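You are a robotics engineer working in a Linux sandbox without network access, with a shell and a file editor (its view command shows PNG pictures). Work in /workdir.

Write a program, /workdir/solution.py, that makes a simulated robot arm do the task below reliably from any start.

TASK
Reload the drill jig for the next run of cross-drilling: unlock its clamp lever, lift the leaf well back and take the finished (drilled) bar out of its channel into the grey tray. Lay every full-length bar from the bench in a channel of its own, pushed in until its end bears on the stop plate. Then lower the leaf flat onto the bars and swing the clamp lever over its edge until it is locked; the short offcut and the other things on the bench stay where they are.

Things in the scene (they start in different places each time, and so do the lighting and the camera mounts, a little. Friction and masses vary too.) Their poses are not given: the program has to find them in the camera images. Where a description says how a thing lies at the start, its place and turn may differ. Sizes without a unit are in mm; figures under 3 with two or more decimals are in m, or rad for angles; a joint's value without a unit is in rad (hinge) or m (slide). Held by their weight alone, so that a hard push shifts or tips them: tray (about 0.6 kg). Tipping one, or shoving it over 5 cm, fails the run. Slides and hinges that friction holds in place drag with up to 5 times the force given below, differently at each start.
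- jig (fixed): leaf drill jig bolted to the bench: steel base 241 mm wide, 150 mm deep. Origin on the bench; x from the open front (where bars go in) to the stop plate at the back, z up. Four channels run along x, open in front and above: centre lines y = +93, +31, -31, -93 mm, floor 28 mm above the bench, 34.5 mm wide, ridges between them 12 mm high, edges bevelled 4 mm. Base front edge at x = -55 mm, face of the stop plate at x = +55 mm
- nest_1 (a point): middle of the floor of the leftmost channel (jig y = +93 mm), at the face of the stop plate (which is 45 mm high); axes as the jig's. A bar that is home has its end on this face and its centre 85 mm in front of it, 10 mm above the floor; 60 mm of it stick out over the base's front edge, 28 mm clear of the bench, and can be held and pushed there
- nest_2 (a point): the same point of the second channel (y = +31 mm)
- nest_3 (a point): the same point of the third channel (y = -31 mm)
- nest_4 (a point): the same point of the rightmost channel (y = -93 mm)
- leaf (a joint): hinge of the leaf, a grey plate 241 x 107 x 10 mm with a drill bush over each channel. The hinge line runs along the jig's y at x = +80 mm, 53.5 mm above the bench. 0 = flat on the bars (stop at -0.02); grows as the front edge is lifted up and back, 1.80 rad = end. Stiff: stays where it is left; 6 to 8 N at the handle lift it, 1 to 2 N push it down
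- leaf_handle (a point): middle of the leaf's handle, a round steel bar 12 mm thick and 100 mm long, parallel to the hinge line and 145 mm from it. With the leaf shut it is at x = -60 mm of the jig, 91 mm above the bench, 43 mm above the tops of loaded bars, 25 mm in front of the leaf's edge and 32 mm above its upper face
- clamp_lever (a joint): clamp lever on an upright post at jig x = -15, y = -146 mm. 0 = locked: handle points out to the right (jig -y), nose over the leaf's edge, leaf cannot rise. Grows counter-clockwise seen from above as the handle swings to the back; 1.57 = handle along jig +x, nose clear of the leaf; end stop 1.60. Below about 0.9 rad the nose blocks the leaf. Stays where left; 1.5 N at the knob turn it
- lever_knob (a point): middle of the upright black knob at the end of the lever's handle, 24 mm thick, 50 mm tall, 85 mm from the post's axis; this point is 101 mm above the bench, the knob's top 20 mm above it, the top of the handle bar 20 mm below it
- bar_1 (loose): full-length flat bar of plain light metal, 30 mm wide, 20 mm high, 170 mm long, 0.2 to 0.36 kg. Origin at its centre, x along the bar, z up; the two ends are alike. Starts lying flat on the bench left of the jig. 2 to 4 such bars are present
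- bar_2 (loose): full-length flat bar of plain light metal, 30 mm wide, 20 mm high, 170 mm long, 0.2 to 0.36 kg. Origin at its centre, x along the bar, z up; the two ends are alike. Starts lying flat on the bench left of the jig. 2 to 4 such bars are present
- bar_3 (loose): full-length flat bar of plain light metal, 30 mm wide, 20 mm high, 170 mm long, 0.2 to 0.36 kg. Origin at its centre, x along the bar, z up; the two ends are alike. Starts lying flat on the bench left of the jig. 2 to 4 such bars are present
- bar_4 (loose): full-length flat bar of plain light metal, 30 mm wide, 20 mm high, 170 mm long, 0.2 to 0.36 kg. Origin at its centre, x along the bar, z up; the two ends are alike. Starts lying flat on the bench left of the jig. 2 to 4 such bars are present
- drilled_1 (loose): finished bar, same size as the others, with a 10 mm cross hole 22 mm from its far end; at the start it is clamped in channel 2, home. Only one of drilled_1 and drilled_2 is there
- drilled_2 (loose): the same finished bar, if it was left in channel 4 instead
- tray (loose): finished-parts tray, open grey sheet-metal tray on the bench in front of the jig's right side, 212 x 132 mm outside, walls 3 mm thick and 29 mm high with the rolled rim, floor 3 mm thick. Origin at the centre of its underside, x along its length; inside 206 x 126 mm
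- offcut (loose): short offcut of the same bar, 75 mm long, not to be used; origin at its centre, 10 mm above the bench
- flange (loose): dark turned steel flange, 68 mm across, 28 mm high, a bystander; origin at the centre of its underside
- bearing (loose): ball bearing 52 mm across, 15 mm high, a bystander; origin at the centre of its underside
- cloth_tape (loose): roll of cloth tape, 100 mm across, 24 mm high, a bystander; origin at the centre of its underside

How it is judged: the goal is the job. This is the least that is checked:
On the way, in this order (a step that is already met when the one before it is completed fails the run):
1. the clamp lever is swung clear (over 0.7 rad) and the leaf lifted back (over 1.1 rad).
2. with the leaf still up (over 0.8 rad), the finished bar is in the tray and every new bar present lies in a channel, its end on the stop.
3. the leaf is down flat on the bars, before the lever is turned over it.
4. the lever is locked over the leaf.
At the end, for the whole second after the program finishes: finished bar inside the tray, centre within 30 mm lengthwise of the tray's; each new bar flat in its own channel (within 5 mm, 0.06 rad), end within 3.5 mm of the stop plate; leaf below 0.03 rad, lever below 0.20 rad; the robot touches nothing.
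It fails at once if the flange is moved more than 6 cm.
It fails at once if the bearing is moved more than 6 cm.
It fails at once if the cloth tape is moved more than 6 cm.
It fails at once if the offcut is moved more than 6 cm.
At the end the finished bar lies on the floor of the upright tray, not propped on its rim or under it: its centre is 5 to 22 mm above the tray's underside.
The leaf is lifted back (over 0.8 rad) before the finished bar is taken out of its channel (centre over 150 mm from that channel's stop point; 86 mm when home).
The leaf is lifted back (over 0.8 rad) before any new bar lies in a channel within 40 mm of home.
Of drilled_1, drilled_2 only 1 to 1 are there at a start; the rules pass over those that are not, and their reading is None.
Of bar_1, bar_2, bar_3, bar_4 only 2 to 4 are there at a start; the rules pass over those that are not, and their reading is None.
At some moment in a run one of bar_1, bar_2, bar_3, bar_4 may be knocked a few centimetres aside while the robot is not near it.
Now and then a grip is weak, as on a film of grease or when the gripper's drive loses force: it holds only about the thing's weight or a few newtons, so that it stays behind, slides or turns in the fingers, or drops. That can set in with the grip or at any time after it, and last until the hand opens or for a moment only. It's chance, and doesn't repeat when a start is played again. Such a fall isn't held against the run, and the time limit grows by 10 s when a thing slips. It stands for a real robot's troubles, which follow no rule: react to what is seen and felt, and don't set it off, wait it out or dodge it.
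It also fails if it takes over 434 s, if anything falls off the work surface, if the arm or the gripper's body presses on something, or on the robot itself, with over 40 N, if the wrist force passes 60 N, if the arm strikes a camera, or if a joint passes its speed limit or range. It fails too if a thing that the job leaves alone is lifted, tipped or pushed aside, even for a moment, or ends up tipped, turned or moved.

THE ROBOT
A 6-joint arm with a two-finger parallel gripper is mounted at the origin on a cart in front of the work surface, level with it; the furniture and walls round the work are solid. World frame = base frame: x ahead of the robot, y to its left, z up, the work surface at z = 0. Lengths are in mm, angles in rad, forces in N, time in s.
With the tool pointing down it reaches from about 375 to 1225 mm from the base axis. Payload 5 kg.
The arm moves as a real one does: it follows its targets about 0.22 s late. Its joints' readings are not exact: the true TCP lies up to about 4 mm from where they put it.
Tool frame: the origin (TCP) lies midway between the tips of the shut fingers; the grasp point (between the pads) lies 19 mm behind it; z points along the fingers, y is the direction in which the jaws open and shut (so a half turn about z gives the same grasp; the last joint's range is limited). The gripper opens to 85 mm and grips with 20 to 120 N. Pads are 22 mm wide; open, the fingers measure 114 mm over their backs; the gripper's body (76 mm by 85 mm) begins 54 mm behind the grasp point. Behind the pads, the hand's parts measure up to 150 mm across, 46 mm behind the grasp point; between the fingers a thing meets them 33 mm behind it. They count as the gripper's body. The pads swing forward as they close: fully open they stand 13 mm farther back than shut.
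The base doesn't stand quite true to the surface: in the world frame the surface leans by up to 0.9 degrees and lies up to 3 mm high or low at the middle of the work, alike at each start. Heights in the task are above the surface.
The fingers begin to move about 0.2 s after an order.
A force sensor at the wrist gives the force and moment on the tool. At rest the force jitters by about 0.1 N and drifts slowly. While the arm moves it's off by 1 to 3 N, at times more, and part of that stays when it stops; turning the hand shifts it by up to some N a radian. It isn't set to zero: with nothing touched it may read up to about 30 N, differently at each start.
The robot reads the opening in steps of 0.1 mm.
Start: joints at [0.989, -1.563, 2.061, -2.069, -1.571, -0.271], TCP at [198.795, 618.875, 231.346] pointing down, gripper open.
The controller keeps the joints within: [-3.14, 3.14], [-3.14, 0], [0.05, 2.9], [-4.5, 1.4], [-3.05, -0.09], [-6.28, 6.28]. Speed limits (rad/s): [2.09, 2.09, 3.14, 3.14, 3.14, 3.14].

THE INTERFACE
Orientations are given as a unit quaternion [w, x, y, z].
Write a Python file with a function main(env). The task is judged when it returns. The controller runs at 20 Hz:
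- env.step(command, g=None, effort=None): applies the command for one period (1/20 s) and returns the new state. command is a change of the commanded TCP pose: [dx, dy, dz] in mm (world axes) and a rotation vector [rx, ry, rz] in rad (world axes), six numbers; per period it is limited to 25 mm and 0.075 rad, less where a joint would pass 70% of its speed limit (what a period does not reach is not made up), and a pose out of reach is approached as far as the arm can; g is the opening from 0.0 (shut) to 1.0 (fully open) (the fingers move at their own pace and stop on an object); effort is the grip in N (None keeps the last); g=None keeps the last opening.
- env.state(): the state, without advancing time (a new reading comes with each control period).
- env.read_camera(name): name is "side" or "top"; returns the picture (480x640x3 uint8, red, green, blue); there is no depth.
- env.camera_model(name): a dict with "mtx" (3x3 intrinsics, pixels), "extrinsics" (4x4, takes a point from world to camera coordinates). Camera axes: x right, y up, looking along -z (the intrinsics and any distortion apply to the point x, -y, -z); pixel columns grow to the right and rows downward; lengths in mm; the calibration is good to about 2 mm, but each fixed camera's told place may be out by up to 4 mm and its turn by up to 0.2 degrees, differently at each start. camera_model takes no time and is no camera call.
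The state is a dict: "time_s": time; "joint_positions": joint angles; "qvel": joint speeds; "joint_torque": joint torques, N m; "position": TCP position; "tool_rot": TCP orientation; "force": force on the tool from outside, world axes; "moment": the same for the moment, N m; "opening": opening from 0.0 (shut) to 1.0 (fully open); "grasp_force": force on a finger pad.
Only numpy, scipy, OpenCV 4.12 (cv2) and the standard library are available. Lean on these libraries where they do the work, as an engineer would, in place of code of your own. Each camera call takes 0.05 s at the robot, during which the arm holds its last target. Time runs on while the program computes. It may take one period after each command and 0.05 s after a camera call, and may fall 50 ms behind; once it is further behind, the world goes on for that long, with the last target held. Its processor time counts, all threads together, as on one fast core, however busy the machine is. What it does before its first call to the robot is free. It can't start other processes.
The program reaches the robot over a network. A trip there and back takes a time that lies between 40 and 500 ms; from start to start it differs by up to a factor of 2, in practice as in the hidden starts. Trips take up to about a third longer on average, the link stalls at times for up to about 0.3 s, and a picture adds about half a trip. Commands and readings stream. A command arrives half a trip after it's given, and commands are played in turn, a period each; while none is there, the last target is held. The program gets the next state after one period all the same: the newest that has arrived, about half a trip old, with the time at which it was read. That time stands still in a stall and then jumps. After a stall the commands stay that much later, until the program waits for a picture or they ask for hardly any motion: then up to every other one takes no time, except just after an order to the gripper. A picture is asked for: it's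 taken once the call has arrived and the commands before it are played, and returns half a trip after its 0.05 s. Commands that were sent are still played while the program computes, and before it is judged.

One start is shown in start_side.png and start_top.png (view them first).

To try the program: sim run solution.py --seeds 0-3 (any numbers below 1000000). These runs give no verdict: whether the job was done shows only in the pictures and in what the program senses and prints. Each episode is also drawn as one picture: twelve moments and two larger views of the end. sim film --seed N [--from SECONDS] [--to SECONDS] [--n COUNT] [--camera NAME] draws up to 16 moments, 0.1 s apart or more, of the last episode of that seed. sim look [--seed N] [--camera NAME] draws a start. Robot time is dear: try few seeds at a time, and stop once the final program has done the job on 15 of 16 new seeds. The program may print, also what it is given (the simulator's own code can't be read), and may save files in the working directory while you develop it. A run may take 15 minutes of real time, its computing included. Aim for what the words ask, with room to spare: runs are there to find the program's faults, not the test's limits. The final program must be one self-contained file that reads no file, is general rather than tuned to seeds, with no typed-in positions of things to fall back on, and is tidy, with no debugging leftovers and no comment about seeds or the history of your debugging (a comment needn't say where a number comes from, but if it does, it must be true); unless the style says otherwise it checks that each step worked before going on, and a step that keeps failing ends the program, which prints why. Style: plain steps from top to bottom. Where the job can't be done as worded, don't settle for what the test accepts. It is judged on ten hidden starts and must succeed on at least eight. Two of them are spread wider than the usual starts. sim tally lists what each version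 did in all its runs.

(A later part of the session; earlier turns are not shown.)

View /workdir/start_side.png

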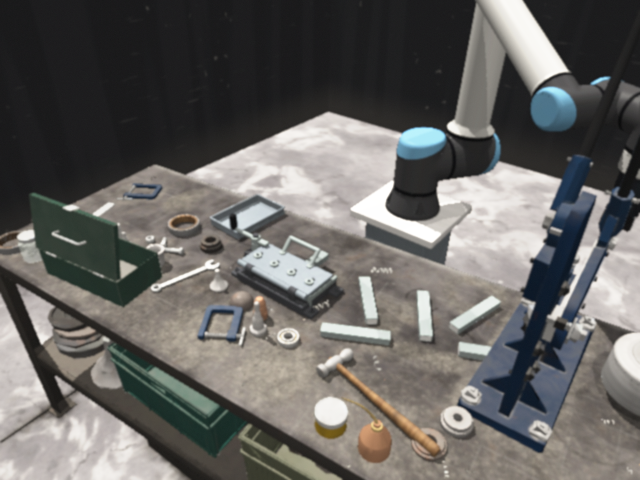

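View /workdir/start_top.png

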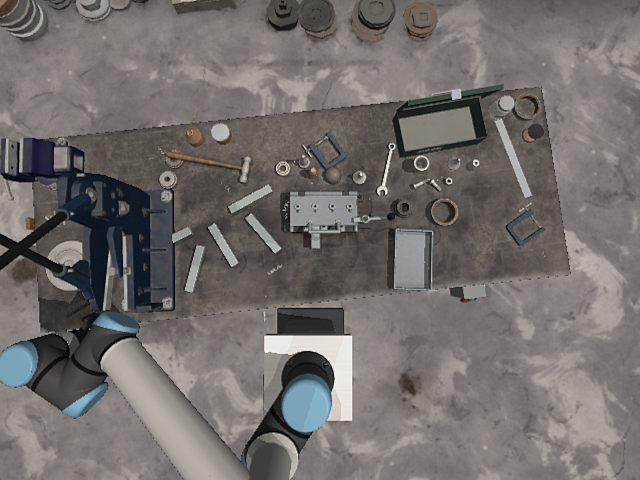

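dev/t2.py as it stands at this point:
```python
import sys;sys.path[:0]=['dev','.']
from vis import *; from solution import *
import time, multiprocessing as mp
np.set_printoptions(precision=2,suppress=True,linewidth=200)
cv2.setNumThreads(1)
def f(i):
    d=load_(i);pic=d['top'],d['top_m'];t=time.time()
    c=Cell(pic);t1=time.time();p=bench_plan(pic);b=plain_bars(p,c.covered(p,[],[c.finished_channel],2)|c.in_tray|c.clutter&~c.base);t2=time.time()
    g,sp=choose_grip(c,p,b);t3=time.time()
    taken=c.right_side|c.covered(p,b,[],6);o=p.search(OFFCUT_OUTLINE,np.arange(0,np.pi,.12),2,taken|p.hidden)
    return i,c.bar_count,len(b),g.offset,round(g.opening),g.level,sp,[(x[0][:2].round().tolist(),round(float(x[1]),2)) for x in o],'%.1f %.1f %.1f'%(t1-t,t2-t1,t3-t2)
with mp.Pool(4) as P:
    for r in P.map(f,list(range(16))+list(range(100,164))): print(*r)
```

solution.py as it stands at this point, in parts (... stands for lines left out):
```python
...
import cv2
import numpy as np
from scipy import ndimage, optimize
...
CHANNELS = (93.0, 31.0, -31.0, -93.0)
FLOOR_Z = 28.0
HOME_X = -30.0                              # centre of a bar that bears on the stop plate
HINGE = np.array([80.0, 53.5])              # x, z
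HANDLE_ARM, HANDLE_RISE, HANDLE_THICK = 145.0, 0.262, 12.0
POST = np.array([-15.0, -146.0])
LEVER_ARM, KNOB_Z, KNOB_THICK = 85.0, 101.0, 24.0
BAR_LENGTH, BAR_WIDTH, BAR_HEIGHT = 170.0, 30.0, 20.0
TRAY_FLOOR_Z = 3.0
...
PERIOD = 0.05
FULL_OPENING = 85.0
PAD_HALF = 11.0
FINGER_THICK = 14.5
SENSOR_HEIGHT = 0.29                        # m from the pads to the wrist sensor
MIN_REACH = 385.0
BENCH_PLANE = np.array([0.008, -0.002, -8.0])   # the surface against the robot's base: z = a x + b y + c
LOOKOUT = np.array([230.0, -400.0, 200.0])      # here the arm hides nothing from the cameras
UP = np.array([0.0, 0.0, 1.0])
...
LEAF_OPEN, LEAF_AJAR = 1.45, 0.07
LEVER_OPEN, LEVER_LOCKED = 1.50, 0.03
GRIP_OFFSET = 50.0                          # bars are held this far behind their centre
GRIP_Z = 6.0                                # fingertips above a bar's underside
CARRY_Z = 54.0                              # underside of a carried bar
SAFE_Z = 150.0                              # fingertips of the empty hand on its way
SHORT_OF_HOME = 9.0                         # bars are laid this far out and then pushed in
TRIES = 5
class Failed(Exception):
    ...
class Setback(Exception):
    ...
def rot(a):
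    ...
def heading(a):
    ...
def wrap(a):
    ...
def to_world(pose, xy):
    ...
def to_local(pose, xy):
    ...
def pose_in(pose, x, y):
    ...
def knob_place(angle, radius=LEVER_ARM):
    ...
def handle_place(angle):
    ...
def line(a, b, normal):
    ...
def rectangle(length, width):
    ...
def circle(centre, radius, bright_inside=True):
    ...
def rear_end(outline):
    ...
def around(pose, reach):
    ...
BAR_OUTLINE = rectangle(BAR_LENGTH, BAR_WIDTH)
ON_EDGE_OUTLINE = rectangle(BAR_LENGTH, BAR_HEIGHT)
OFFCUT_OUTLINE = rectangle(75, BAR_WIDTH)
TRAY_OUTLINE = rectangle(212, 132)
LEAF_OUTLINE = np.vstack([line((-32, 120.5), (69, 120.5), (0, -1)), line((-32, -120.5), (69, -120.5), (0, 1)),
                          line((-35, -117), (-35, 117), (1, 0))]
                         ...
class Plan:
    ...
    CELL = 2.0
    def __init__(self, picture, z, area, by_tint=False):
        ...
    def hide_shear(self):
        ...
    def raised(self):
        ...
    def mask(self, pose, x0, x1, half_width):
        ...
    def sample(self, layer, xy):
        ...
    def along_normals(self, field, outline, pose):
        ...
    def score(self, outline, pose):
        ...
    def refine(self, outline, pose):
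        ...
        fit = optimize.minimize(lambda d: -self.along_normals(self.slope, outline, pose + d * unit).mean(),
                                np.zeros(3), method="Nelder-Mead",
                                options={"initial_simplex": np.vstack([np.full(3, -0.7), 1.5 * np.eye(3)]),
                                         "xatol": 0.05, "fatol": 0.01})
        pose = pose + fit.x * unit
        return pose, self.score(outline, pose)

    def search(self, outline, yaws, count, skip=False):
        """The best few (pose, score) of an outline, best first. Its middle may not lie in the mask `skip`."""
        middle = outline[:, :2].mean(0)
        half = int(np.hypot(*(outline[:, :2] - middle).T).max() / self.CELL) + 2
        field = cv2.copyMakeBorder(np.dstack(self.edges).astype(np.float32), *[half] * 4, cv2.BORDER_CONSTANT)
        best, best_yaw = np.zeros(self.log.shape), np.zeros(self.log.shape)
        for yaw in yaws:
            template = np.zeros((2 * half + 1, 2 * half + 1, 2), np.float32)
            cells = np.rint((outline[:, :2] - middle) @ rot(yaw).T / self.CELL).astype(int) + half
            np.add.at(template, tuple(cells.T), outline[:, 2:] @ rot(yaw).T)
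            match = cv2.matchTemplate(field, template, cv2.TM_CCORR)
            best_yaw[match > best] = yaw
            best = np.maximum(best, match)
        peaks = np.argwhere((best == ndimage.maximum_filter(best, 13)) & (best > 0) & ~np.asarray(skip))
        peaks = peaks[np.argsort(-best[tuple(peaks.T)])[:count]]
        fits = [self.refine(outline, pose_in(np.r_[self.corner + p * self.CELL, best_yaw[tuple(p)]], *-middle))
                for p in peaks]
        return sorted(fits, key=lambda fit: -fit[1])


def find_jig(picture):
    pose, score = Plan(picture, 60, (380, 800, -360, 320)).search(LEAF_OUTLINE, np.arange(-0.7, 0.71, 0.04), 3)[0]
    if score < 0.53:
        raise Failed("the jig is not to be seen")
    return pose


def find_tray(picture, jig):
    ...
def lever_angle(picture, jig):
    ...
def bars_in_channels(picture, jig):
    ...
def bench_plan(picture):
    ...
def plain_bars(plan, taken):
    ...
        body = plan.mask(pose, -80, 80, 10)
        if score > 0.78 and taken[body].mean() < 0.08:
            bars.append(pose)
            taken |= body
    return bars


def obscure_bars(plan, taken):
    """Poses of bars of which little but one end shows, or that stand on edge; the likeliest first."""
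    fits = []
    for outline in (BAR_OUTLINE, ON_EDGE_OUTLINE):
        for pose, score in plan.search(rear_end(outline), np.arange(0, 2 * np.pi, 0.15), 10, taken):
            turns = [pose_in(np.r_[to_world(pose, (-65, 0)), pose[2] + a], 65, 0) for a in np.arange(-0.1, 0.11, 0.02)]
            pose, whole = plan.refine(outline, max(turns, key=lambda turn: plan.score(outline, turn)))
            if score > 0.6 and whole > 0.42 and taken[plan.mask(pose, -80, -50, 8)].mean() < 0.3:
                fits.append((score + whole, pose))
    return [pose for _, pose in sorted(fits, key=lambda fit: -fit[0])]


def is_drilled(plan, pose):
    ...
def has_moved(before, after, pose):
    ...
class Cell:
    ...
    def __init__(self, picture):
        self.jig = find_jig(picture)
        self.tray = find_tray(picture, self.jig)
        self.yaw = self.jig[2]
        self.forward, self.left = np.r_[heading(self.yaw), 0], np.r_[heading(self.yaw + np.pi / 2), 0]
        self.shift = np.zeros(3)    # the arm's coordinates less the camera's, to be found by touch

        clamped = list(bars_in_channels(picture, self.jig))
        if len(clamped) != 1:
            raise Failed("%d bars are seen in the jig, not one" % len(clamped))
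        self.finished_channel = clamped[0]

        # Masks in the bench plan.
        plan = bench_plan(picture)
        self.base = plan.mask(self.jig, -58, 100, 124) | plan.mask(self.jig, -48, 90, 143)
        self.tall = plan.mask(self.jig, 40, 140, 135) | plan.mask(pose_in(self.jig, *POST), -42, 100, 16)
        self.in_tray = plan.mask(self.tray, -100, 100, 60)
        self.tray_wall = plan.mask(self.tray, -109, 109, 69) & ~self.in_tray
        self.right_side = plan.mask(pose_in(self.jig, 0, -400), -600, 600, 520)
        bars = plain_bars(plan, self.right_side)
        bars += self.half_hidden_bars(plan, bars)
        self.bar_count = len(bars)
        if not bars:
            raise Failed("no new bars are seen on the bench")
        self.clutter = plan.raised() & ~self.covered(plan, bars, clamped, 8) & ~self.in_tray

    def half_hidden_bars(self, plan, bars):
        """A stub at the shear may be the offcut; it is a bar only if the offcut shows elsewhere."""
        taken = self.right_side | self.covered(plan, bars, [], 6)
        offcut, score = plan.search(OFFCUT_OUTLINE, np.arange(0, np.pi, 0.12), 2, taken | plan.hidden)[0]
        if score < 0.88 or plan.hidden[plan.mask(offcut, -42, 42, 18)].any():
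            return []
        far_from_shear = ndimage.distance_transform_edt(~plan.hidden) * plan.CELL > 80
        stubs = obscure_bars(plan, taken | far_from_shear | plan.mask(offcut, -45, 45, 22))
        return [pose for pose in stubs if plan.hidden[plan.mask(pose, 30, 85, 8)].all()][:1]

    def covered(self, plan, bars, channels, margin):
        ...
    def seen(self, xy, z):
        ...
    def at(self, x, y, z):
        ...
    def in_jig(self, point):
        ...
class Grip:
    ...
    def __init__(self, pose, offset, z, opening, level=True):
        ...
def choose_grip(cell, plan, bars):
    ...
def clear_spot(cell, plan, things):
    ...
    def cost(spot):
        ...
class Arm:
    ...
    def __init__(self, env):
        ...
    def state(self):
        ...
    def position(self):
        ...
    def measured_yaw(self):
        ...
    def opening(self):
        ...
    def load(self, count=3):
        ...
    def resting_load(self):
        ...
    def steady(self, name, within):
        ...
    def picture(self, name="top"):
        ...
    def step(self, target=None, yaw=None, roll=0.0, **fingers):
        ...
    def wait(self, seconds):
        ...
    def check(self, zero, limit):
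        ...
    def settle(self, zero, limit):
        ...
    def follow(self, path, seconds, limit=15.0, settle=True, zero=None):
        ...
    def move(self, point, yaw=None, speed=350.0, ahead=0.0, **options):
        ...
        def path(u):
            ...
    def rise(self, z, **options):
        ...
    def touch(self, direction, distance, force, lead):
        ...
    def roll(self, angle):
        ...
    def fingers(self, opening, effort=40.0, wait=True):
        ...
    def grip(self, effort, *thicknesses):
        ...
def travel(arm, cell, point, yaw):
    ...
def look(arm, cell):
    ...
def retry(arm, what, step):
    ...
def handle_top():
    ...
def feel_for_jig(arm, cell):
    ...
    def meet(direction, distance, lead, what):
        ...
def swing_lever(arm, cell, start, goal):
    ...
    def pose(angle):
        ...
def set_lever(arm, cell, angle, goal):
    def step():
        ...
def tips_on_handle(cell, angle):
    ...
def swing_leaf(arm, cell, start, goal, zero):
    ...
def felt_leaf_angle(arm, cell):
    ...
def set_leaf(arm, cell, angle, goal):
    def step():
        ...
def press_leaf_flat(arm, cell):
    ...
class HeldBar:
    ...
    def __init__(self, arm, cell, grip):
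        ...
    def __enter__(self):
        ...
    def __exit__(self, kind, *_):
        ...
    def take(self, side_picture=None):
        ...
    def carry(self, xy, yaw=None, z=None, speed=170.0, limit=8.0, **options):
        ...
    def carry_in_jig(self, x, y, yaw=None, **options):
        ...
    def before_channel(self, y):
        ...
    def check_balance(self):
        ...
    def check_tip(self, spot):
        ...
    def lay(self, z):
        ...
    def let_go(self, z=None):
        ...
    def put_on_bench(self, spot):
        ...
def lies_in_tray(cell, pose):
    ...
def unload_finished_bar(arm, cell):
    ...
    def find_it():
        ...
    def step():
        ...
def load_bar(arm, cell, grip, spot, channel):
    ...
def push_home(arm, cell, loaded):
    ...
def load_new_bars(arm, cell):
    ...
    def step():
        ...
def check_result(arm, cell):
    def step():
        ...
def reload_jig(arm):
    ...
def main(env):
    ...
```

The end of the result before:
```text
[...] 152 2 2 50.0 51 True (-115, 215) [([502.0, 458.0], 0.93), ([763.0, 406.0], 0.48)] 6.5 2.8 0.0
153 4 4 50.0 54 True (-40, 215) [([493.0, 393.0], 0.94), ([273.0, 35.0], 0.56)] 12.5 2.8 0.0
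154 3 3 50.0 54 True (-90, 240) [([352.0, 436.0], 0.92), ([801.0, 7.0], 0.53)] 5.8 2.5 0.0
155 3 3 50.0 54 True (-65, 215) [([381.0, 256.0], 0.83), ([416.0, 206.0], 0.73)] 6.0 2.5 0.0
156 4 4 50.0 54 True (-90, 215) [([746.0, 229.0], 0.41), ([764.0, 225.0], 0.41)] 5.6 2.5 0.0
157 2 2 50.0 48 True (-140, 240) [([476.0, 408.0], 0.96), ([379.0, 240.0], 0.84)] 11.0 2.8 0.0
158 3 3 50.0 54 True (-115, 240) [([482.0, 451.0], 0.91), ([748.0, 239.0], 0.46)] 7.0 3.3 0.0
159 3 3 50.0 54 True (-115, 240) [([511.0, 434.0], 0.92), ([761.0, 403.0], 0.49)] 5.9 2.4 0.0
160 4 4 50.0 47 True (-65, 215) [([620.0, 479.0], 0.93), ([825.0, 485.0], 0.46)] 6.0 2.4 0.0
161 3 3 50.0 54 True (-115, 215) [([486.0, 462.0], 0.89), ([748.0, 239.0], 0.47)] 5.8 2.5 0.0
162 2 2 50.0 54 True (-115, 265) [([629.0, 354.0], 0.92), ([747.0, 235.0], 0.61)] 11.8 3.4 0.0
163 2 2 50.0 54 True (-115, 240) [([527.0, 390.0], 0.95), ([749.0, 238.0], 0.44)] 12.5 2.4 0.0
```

```bash
cd /workdir; python3 - <<'E'
s=open('solution.py').read()
a=s.index('        middle = outline[:, :2].mean(0)');b=s.index('def find_jig')
s=s[:a]+'''        middle, coarse = outline[:, :2].mean(0), 2 * self.CELL
        half = int(np.hypot(*(outline[:, :2] - middle).T).max() / coarse) + 2
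        field = cv2.GaussianBlur(np.dstack(self.edges).astype(np.float32), (3, 3), 0)[::2, ::2]
        best, best_yaw = np.zeros(field.shape[:2]), np.zeros(field.shape[:2])
        field = cv2.copyMakeBorder(field, *[half] * 4, cv2.BORDER_CONSTANT)
        for yaw in yaws:
            template = np.zeros((2 * half + 1, 2 * half + 1, 2), np.float32)
            cells = np.rint((outline[:, :2] - middle) @ rot(yaw).T / coarse).astype(int) + half
            np.add.at(template, tuple(cells.T), outline[:, 2:] @ rot(yaw).T)
            match = cv2.matchTemplate(field, template, cv2.TM_CCORR)
            best_yaw[match > best] = yaw
            best = np.maximum(best, match)
        if skip is not None:
            best[skip[::2, ::2]] = 0
        peaks = np.argwhere(best == ndimage.maximum_filter(best, 7))
        peaks = peaks[np.argsort(-best[tuple(peaks.T)])[:count]]
        fits = [self.refine(outline, pose_in(np.r_[self.corner + p * coarse, best_yaw[tuple(p)]], *-middle))
                for p in peaks]
        return sorted(fits, key=lambda fit: -fit[1])


'''+s[b:]
s=s.replace("count, skip=False)","count, skip=None)")
s=s.replace("self.right_side = plan.mask(pose_in(self.jig, 0, -400), -600, 600, 520)","self.right_side = plan.mask(pose_in(self.jig, 0, -400), -600, 600, 455) | self.base")
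s=s.replace("def obscure_bars(plan, taken):","def obscure_bars(plan, taken, least=0.6):").replace("if score > 0.6 and whole","if score > least and whole").replace("plan.mask(offcut, -45, 45, 22))","plan.mask(offcut, -45, 45, 22), 0.85)")
open('solution.py','w').write(s)
s=open('dev/t2.py').read()
s=s.replace("return i,c.bar_count","return i,c.jig,c.tray,c.bar_count").replace("[(x[0][:2].round().tolist(),round(float(x[1]),2)) for x in o]","np.array([x[1] for x in o])")
open('dev/t2.py','w').write(s)
E
OMP_NUM_THREADS=1 python3 dev/t2.py
```

```text
0 [579.45 -82.3   -0.19] [ 447.4  -387.32   -0.1 ] 3 3 50.0 54 True (-65, 240) [0.87 0.43] 2.8 1.3 0.0
1 [554.31  63.     0.13] [ 415.21 -266.05   -0.01] 4 4 50.0 49 True (-115, 215) [0.5  0.44] 3.0 1.3 0.0
2 [562.67 -90.61  -0.17] [ 437.19 -380.88    0.04] 3 3 50.0 54 True (-115, 240) [0.58 0.45] 2.8 1.4 0.0
3 [574.07  18.53   0.01] [ 453.17 -260.45    0.14] 3 3 50.0 54 True (-115, 215) [0.96 0.45] 3.0 1.4 0.0
4 [578.84  27.55  -0.18] [ 424.92 -266.36   -0.04] 2 2 50.0 54 True (-115, 215) [0.94 0.45] 4.8 1.3 0.0
5 [570.81  34.58  -0.1 ] [ 425.53 -276.66    0.1 ] 2 2 50.0 54 True (-140, 215) [0.95 0.47] 4.9 1.5 0.0
6 [581.61 -20.49  -0.07] [ 432.53 -302.83    0.09] 4 4 50.0 54 True (-65, 215) [0.94 0.59] 4.9 1.4 0.0
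7 [577.42  52.16  -0.12] [ 431.78 -282.93    0.02] 4 4 50.0 54 True (-90, 240) [0.51 0.47] 2.9 1.4 0.0
8 [561.22  12.88   0.07] [ 427.63 -337.54   -0.02] 3 3 50.0 54 True (-140, 290) [0.95 0.57] 5.0 1.2 0.0
9 [583.44 -71.61   0.07] [ 425.71 -345.55    0.08] 3 3 50.0 54 True (-115, 265) [0.94 0.56] 4.7 1.2 0.0
10 [583.53 -91.6   -0.15] [ 432.46 -361.21    0.14] 3 3 50.0 54 True (-90, 215) [0.9  0.53] 2.9 1.4 0.1
11 [533.45 -12.21  -0.19] [ 418.08 -320.74    0.09] 4 4 50.0 54 True (-65, 215) [0.92 0.45] 3.3 1.5 0.0
12 [566.4  -16.18  -0.14] [ 434.67 -367.32   -0.02] 2 2 50.0 54 True (-115, 215) [0.94 0.46] 4.6 1.3 0.0
13 [581.62 -41.1   -0.11] [ 426.25 -381.09   -0.04] 2 2 50.0 54 True (-115, 215) [0.89 0.46] 2.8 1.5 0.0
14 [567.01 -22.1    0.1 ] [ 430.   -313.96    0.  ] 4 4 50.0 54 True (-115, 240) [0.92 0.59] 2.6 1.2 0.0
15 [563.46 -14.13  -0.18] [ 424.89 -334.68    0.11] 3 3 50.0 54 True (-90, 340) [0.95 0.46] 5.0 1.4 0.0
100 [580.32 -72.11  -0.18] [ 442. -388.    0.] 2 2 50.0 54 True (-115, 215) [0.93 0.54] 3.0 1.5 0.0
101 [578.87 -80.35   0.01] [ 430.76 -393.9     0.02] 3 3 50.0 54 True (-65, 215) [0.59 0.39] 2.8 1.3 0.0
102 [ 541.58 -105.19   -0.1 ] [ 433.71 -421.18    0.15] 2 2 50.0 53 True (-40, 215) [0.93 0.53] 3.0 1.2 0.0
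103 [578.61 -71.2   -0.14] [ 470.08 -378.18   -0.12] 2 2 50.0 54 True (-115, 215) [0.93 0.56] 2.7 1.1 0.0
104 [564.3   -8.57  -0.15] [ 422.25 -325.61   -0.  ] 2 2 50.0 54 True (-140, 215) [0.91 0.46] 4.1 1.1 0.0
105 [584.65  11.54  -0.02] [ 435.16 -338.62    0.01] 3 3 50.0 54 True (-115, 215) [0.96 0.47] 4.0 1.1 0.0
106 [ 586.7  -109.22   -0.03] [ 450.59 -394.16   -0.13] 3 3 50.0 54 True (-90, 215) [0.86 0.54] 2.3 1.3 0.0
107 [571.5  -12.96   0.06] [ 418.61 -326.21    0.15] 3 3 50.0 54 True (-115, 215) [0.61 0.47] 2.5 1.1 0.0
108 [584.37   3.15  -0.07] [ 433.42 -321.68   -0.09] 1 1 50.0 54 True (-115, 240) [0.95 0.84] 4.1 1.1 0.0
109 [559.61  70.61  -0.08] [ 430.87 -269.81    0.1 ] 2 2 50.0 54 True (-140, 215) [0.95 0.46] 2.9 1.1 0.0
110 [590.97  32.77  -0.02] [ 424.36 -267.25    0.05] 1 1 50.0 54 True (-115, 240) [0.93 0.84] 4.0 1.1 0.0
111 [579.6  -27.06   0.03] [ 454.02 -306.21    0.13] 2 2 50.0 54 True (-115, 290) [0.83 0.51] 2.5 1.3 0.0
112 [564.9  -82.63  -0.19] [ 459.24 -406.71   -0.05] 3 3 50.0 54 True (-90, 215) [0.64 0.62] 2.4 1.1 0.0
113 [549.38 -99.53   0.02] [ 427.87 -392.25    0.07] 3 3 50.0 54 True (-140, 340) [0.93 0.5 ] 2.4 1.1 0.0
114 [567.02  -3.77   0.05] [ 429.64 -288.03    0.15] 2 2 50.0 54 True (-115, 215) [0.47 0.47] 2.4 1.1 0.0
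115 [572.03 -70.14   0.09] [ 430.42 -392.65    0.05] 4 4 50.0 54 True (-115, 240) [0.93 0.61] 2.6 1.1 0.0
116 [545.21 -50.34   0.14] [ 434.58 -367.48   -0.05] 4 4 50.0 54 True (-90, 240) [0.95 0.67] 4.0 1.1 0.0
117 [574.07 -27.49  -0.07] [ 418.14 -291.42    0.1 ] 2 2 50.0 54 True (-115, 215) [0.93 0.42] 4.1 1.1 0.0
118 [563.98  58.97  -0.12] [ 422.43 -281.42    0.04] 3 3 50.0 54 True (-140, 215) [0.8  0.45] 2.7 1.2 0.0
119 [606.62  57.74  -0.15] [ 451.76 -260.13   -0.04] 2 2 50.0 54 True (-40, 215) [0.94 0.45] 2.4 1.1 0.0
120 [ 583.08 -107.63    0.03] [ 426.32 -393.74   -0.04] 3 3 50.0 54 True (-65, 215) [0.95 0.56] 2.4 1.1 0.0
121 [574.55  24.44   0.  ] [ 451.66 -265.93    0.03] 2 2 50.0 54 True (-140, 265) [0.94 0.54] 4.1 1.1 0.0
122 [555.1  -91.22   0.  ] [ 433.39 -375.08   -0.01] 2 2 50.0 49 True (-40, 215) [0.94 0.55] 4.5 1.4 0.0
123 [ 559.23 -110.38   -0.13] [ 432.41 -395.92    0.04] 4 4 50.0 54 True (-65, 215) [0.92 0.58] 2.5 1.1 0.0
124 [563.35 -84.41   0.06] [ 430.1  -415.65   -0.  ] 2 2 50.0 54 True (-115, 290) [0.95 0.67] 4.9 1.3 0.0
125 [583.78  -8.6   -0.14] [ 432.48 -309.45   -0.14] 4 4 50.0 54 True (-65, 215) [0.45 0.42] 2.7 1.3 0.0
126 [561.98 -78.99   0.15] [ 439.87 -425.13   -0.07] 4 4 50.0 54 True (-40, 265) [0.6 0.6] 2.4 1.1 0.0
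127 [553.89  14.45   0.12] [ 446.79 -274.18   -0.05] 4 4 50.0 53 True (-140, 265) [0.94 0.42] 4.2 1.1 0.0
128 [568.22  13.81  -0.06] [ 429.61 -280.76   -0.07] 2 2 50.0 54 True (-65, 215) [0.91 0.47] 2.4 1.1 0.0
129 [570.65 -87.57   0.12] [ 428.04 -363.32    0.08] 3 3 50.0 54 True (-40, 215) [0.93 0.56] 4.4 1.1 0.0
130 [570.92   3.54  -0.05] [ 441.96 -274.02    0.  ] 3 3 50.0 54 True (-90, 215) [0.94 0.51] 4.8 1.1 0.0
131 [568.42  15.16  -0.15] [ 439.83 -307.26   -0.13] 2 2 50.0 54 True (-140, 215) [0.93 0.45] 2.4 1.1 0.0
132 [563.48 -53.85   0.11] [ 442.03 -374.74   -0.09] 2 2 50.0 54 True (-115, 265) [0.87 0.57] 2.7 1.3 0.0
133 [586.01 -71.18   0.01] [ 430.06 -370.      0.  ] 4 4 50.0 54 True (-65, 215) [0.94 0.59] 4.0 1.1 0.0
134 [585.81 -70.41   0.08] [ 428.35 -377.9    -0.12] 4 4 50.0 54 True (-65, 215) [0.91 0.56] 2.7 1.1 0.0
135 [569.67 -88.74   0.15] [ 426.84 -371.69   -0.04] 2 2 50.0 54 True (-115, 290) [0.94 0.58] 4.7 1.3 0.0
136 [552.47 -75.79  -0.07] [ 423.82 -343.96    0.05] 3 3 50.0 54 True (-115, 240) [0.53 0.48] 2.4 1.1 0.0
137 [582.75 -60.47   0.02] [ 443.99 -344.02   -0.  ] 2 2 50.0 54 True (-115, 240) [0.8  0.74] 2.5 1.1 0.0
138 [571.09 -49.15   0.13] [ 431.85 -377.84   -0.09] 3 3 50.0 54 True (-115, 265) [0.54 0.54] 2.5 1.3 0.0
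139 [575.14 -54.74  -0.17] [ 441.48 -349.43   -0.06] 4 4 50.0 49 True (-115, 215) [0.93 0.49] 2.8 1.3 0.0
140 [584.32   0.6   -0.12] [ 429.85 -321.92   -0.11] 3 3 50.0 54 True (-115, 215) [0.92 0.55] 2.5 1.1 0.0
141 [579.96 -54.86  -0.06] [ 472.29 -377.79   -0.04] 2 2 50.0 54 True (-90, 215) [0.94 0.6 ] 2.9 1.4 0.0
142 [559.43  -2.05   0.14] [ 443.4  -270.27   -0.07] 2 2 50.0 51 True (-115, 215) [0.84 0.55] 2.5 1.1 0.0
143 [560.95 -36.25   0.03] [ 432.7  -377.57    0.13] 4 4 50.0 54 True (-115, 215) [0.55 0.43] 2.4 1.1 0.0
144 [ 579.01 -106.85   -0.16] [ 427.56 -385.73   -0.08] 4 4 50.0 54 True (-90, 215) [0.65 0.47] 2.4 1.2 0.0
145 [560.51  26.16  -0.12] [ 414.15 -254.29    0.02] 4 4 50.0 54 True (-90, 215) [0.95 0.47] 4.6 1.4 0.0
146 [580.18 -81.17   0.04] [ 427.   -390.46   -0.12] 4 4 50.0 54 True (-115, 290) [0.58 0.58] 2.5 1.3 0.0
147 [586.85 -49.46  -0.  ] [ 426.11 -397.15    0.14] 4 4 50.0 54 True (-140, 240) [0.91 0.52] 2.6 1.2 0.0
148 [549.77 -46.43   0.04] [ 427.18 -357.77    0.1 ] 4 4 50.0 54 True (-115, 240) [0.94 0.59] 2.6 1.1 0.0
149 [539.85 -75.3    0.06] [ 431.27 -351.19   -0.08] 2 2 50.0 54 True (-115, 290) [0.92 0.55] 4.2 1.3 0.0
150 [531.19  27.8   -0.08] [ 432.6  -301.72    0.09] 4 4 50.0 54 True (-140, 215) [0.47 0.46] 2.8 1.1 0.0
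151 [562.2  -67.24   0.04] [ 436.73 -367.85    0.13] 2 2 50.0 54 True (-115, 265) [0.89 0.52] 4.1 1.1 0.0
152 [578.33   1.43  -0.01] [ 459.31 -271.61    0.04] 2 2 50.0 51 True (-115, 215) [0.93 0.46] 2.8 1.4 0.0
153 [584.21 -66.9    0.1 ] [ 428.19 -368.89    0.1 ] 4 4 50.0 54 True (-40, 215) [0.94 0.56] 4.5 1.1 0.0
154 [561.95 -94.87  -0.13] [ 430.24 -422.59    0.12] 3 3 50.0 54 True (-90, 240) [0.92 0.56] 2.7 1.3 0.0
155 [586.14  74.72   0.03] [ 454.7  -264.96   -0.09] 4 4 50.0 54 True (-65, 215) [0.96 0.45] 3.0 1.3 0.0
156 [545.98 -65.8   -0.17] [ 421.69 -326.15    0.08] 4 4 50.0 54 True (-90, 215) [0.52 0.41] 2.5 1.3 0.0
157 [575.9   49.04  -0.13] [ 452.98 -271.98    0.14] 3 3 50.0 48 True (-140, 240) [0.96 0.54] 4.5 1.1 0.0
158 [584.95 -49.45   0.02] [ 434.09 -392.88   -0.13] 3 3 50.0 54 True (-115, 240) [0.91 0.67] 2.4 1.1 0.0
159 [579.23  44.74  -0.09] [ 423.13 -265.5     0.02] 3 3 50.0 54 True (-115, 240) [0.92 0.49] 2.5 1.1 0.0
160 [579.52 -48.63   0.02] [ 440.68 -358.4    -0.08] 4 4 50.0 47 True (-65, 215) [0.93 0.52] 2.4 1.2 0.0
161 [590.44 -11.15  -0.11] [ 466.36 -328.8    -0.01] 3 3 50.0 54 True (-115, 215) [0.89 0.48] 2.4 1.1 0.0
162 [560.5  -63.06   0.09] [ 434.33 -329.04   -0.03] 2 2 50.0 54 True (-115, 265) [0.92 0.61] 4.0 1.1 0.0
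163 [568.66 -23.37   0.08] [ 418.27 -292.7     0.09] 2 2 50.0 54 True (-115, 240) [0.95 0.56] 4.1 1.1 0.0
```

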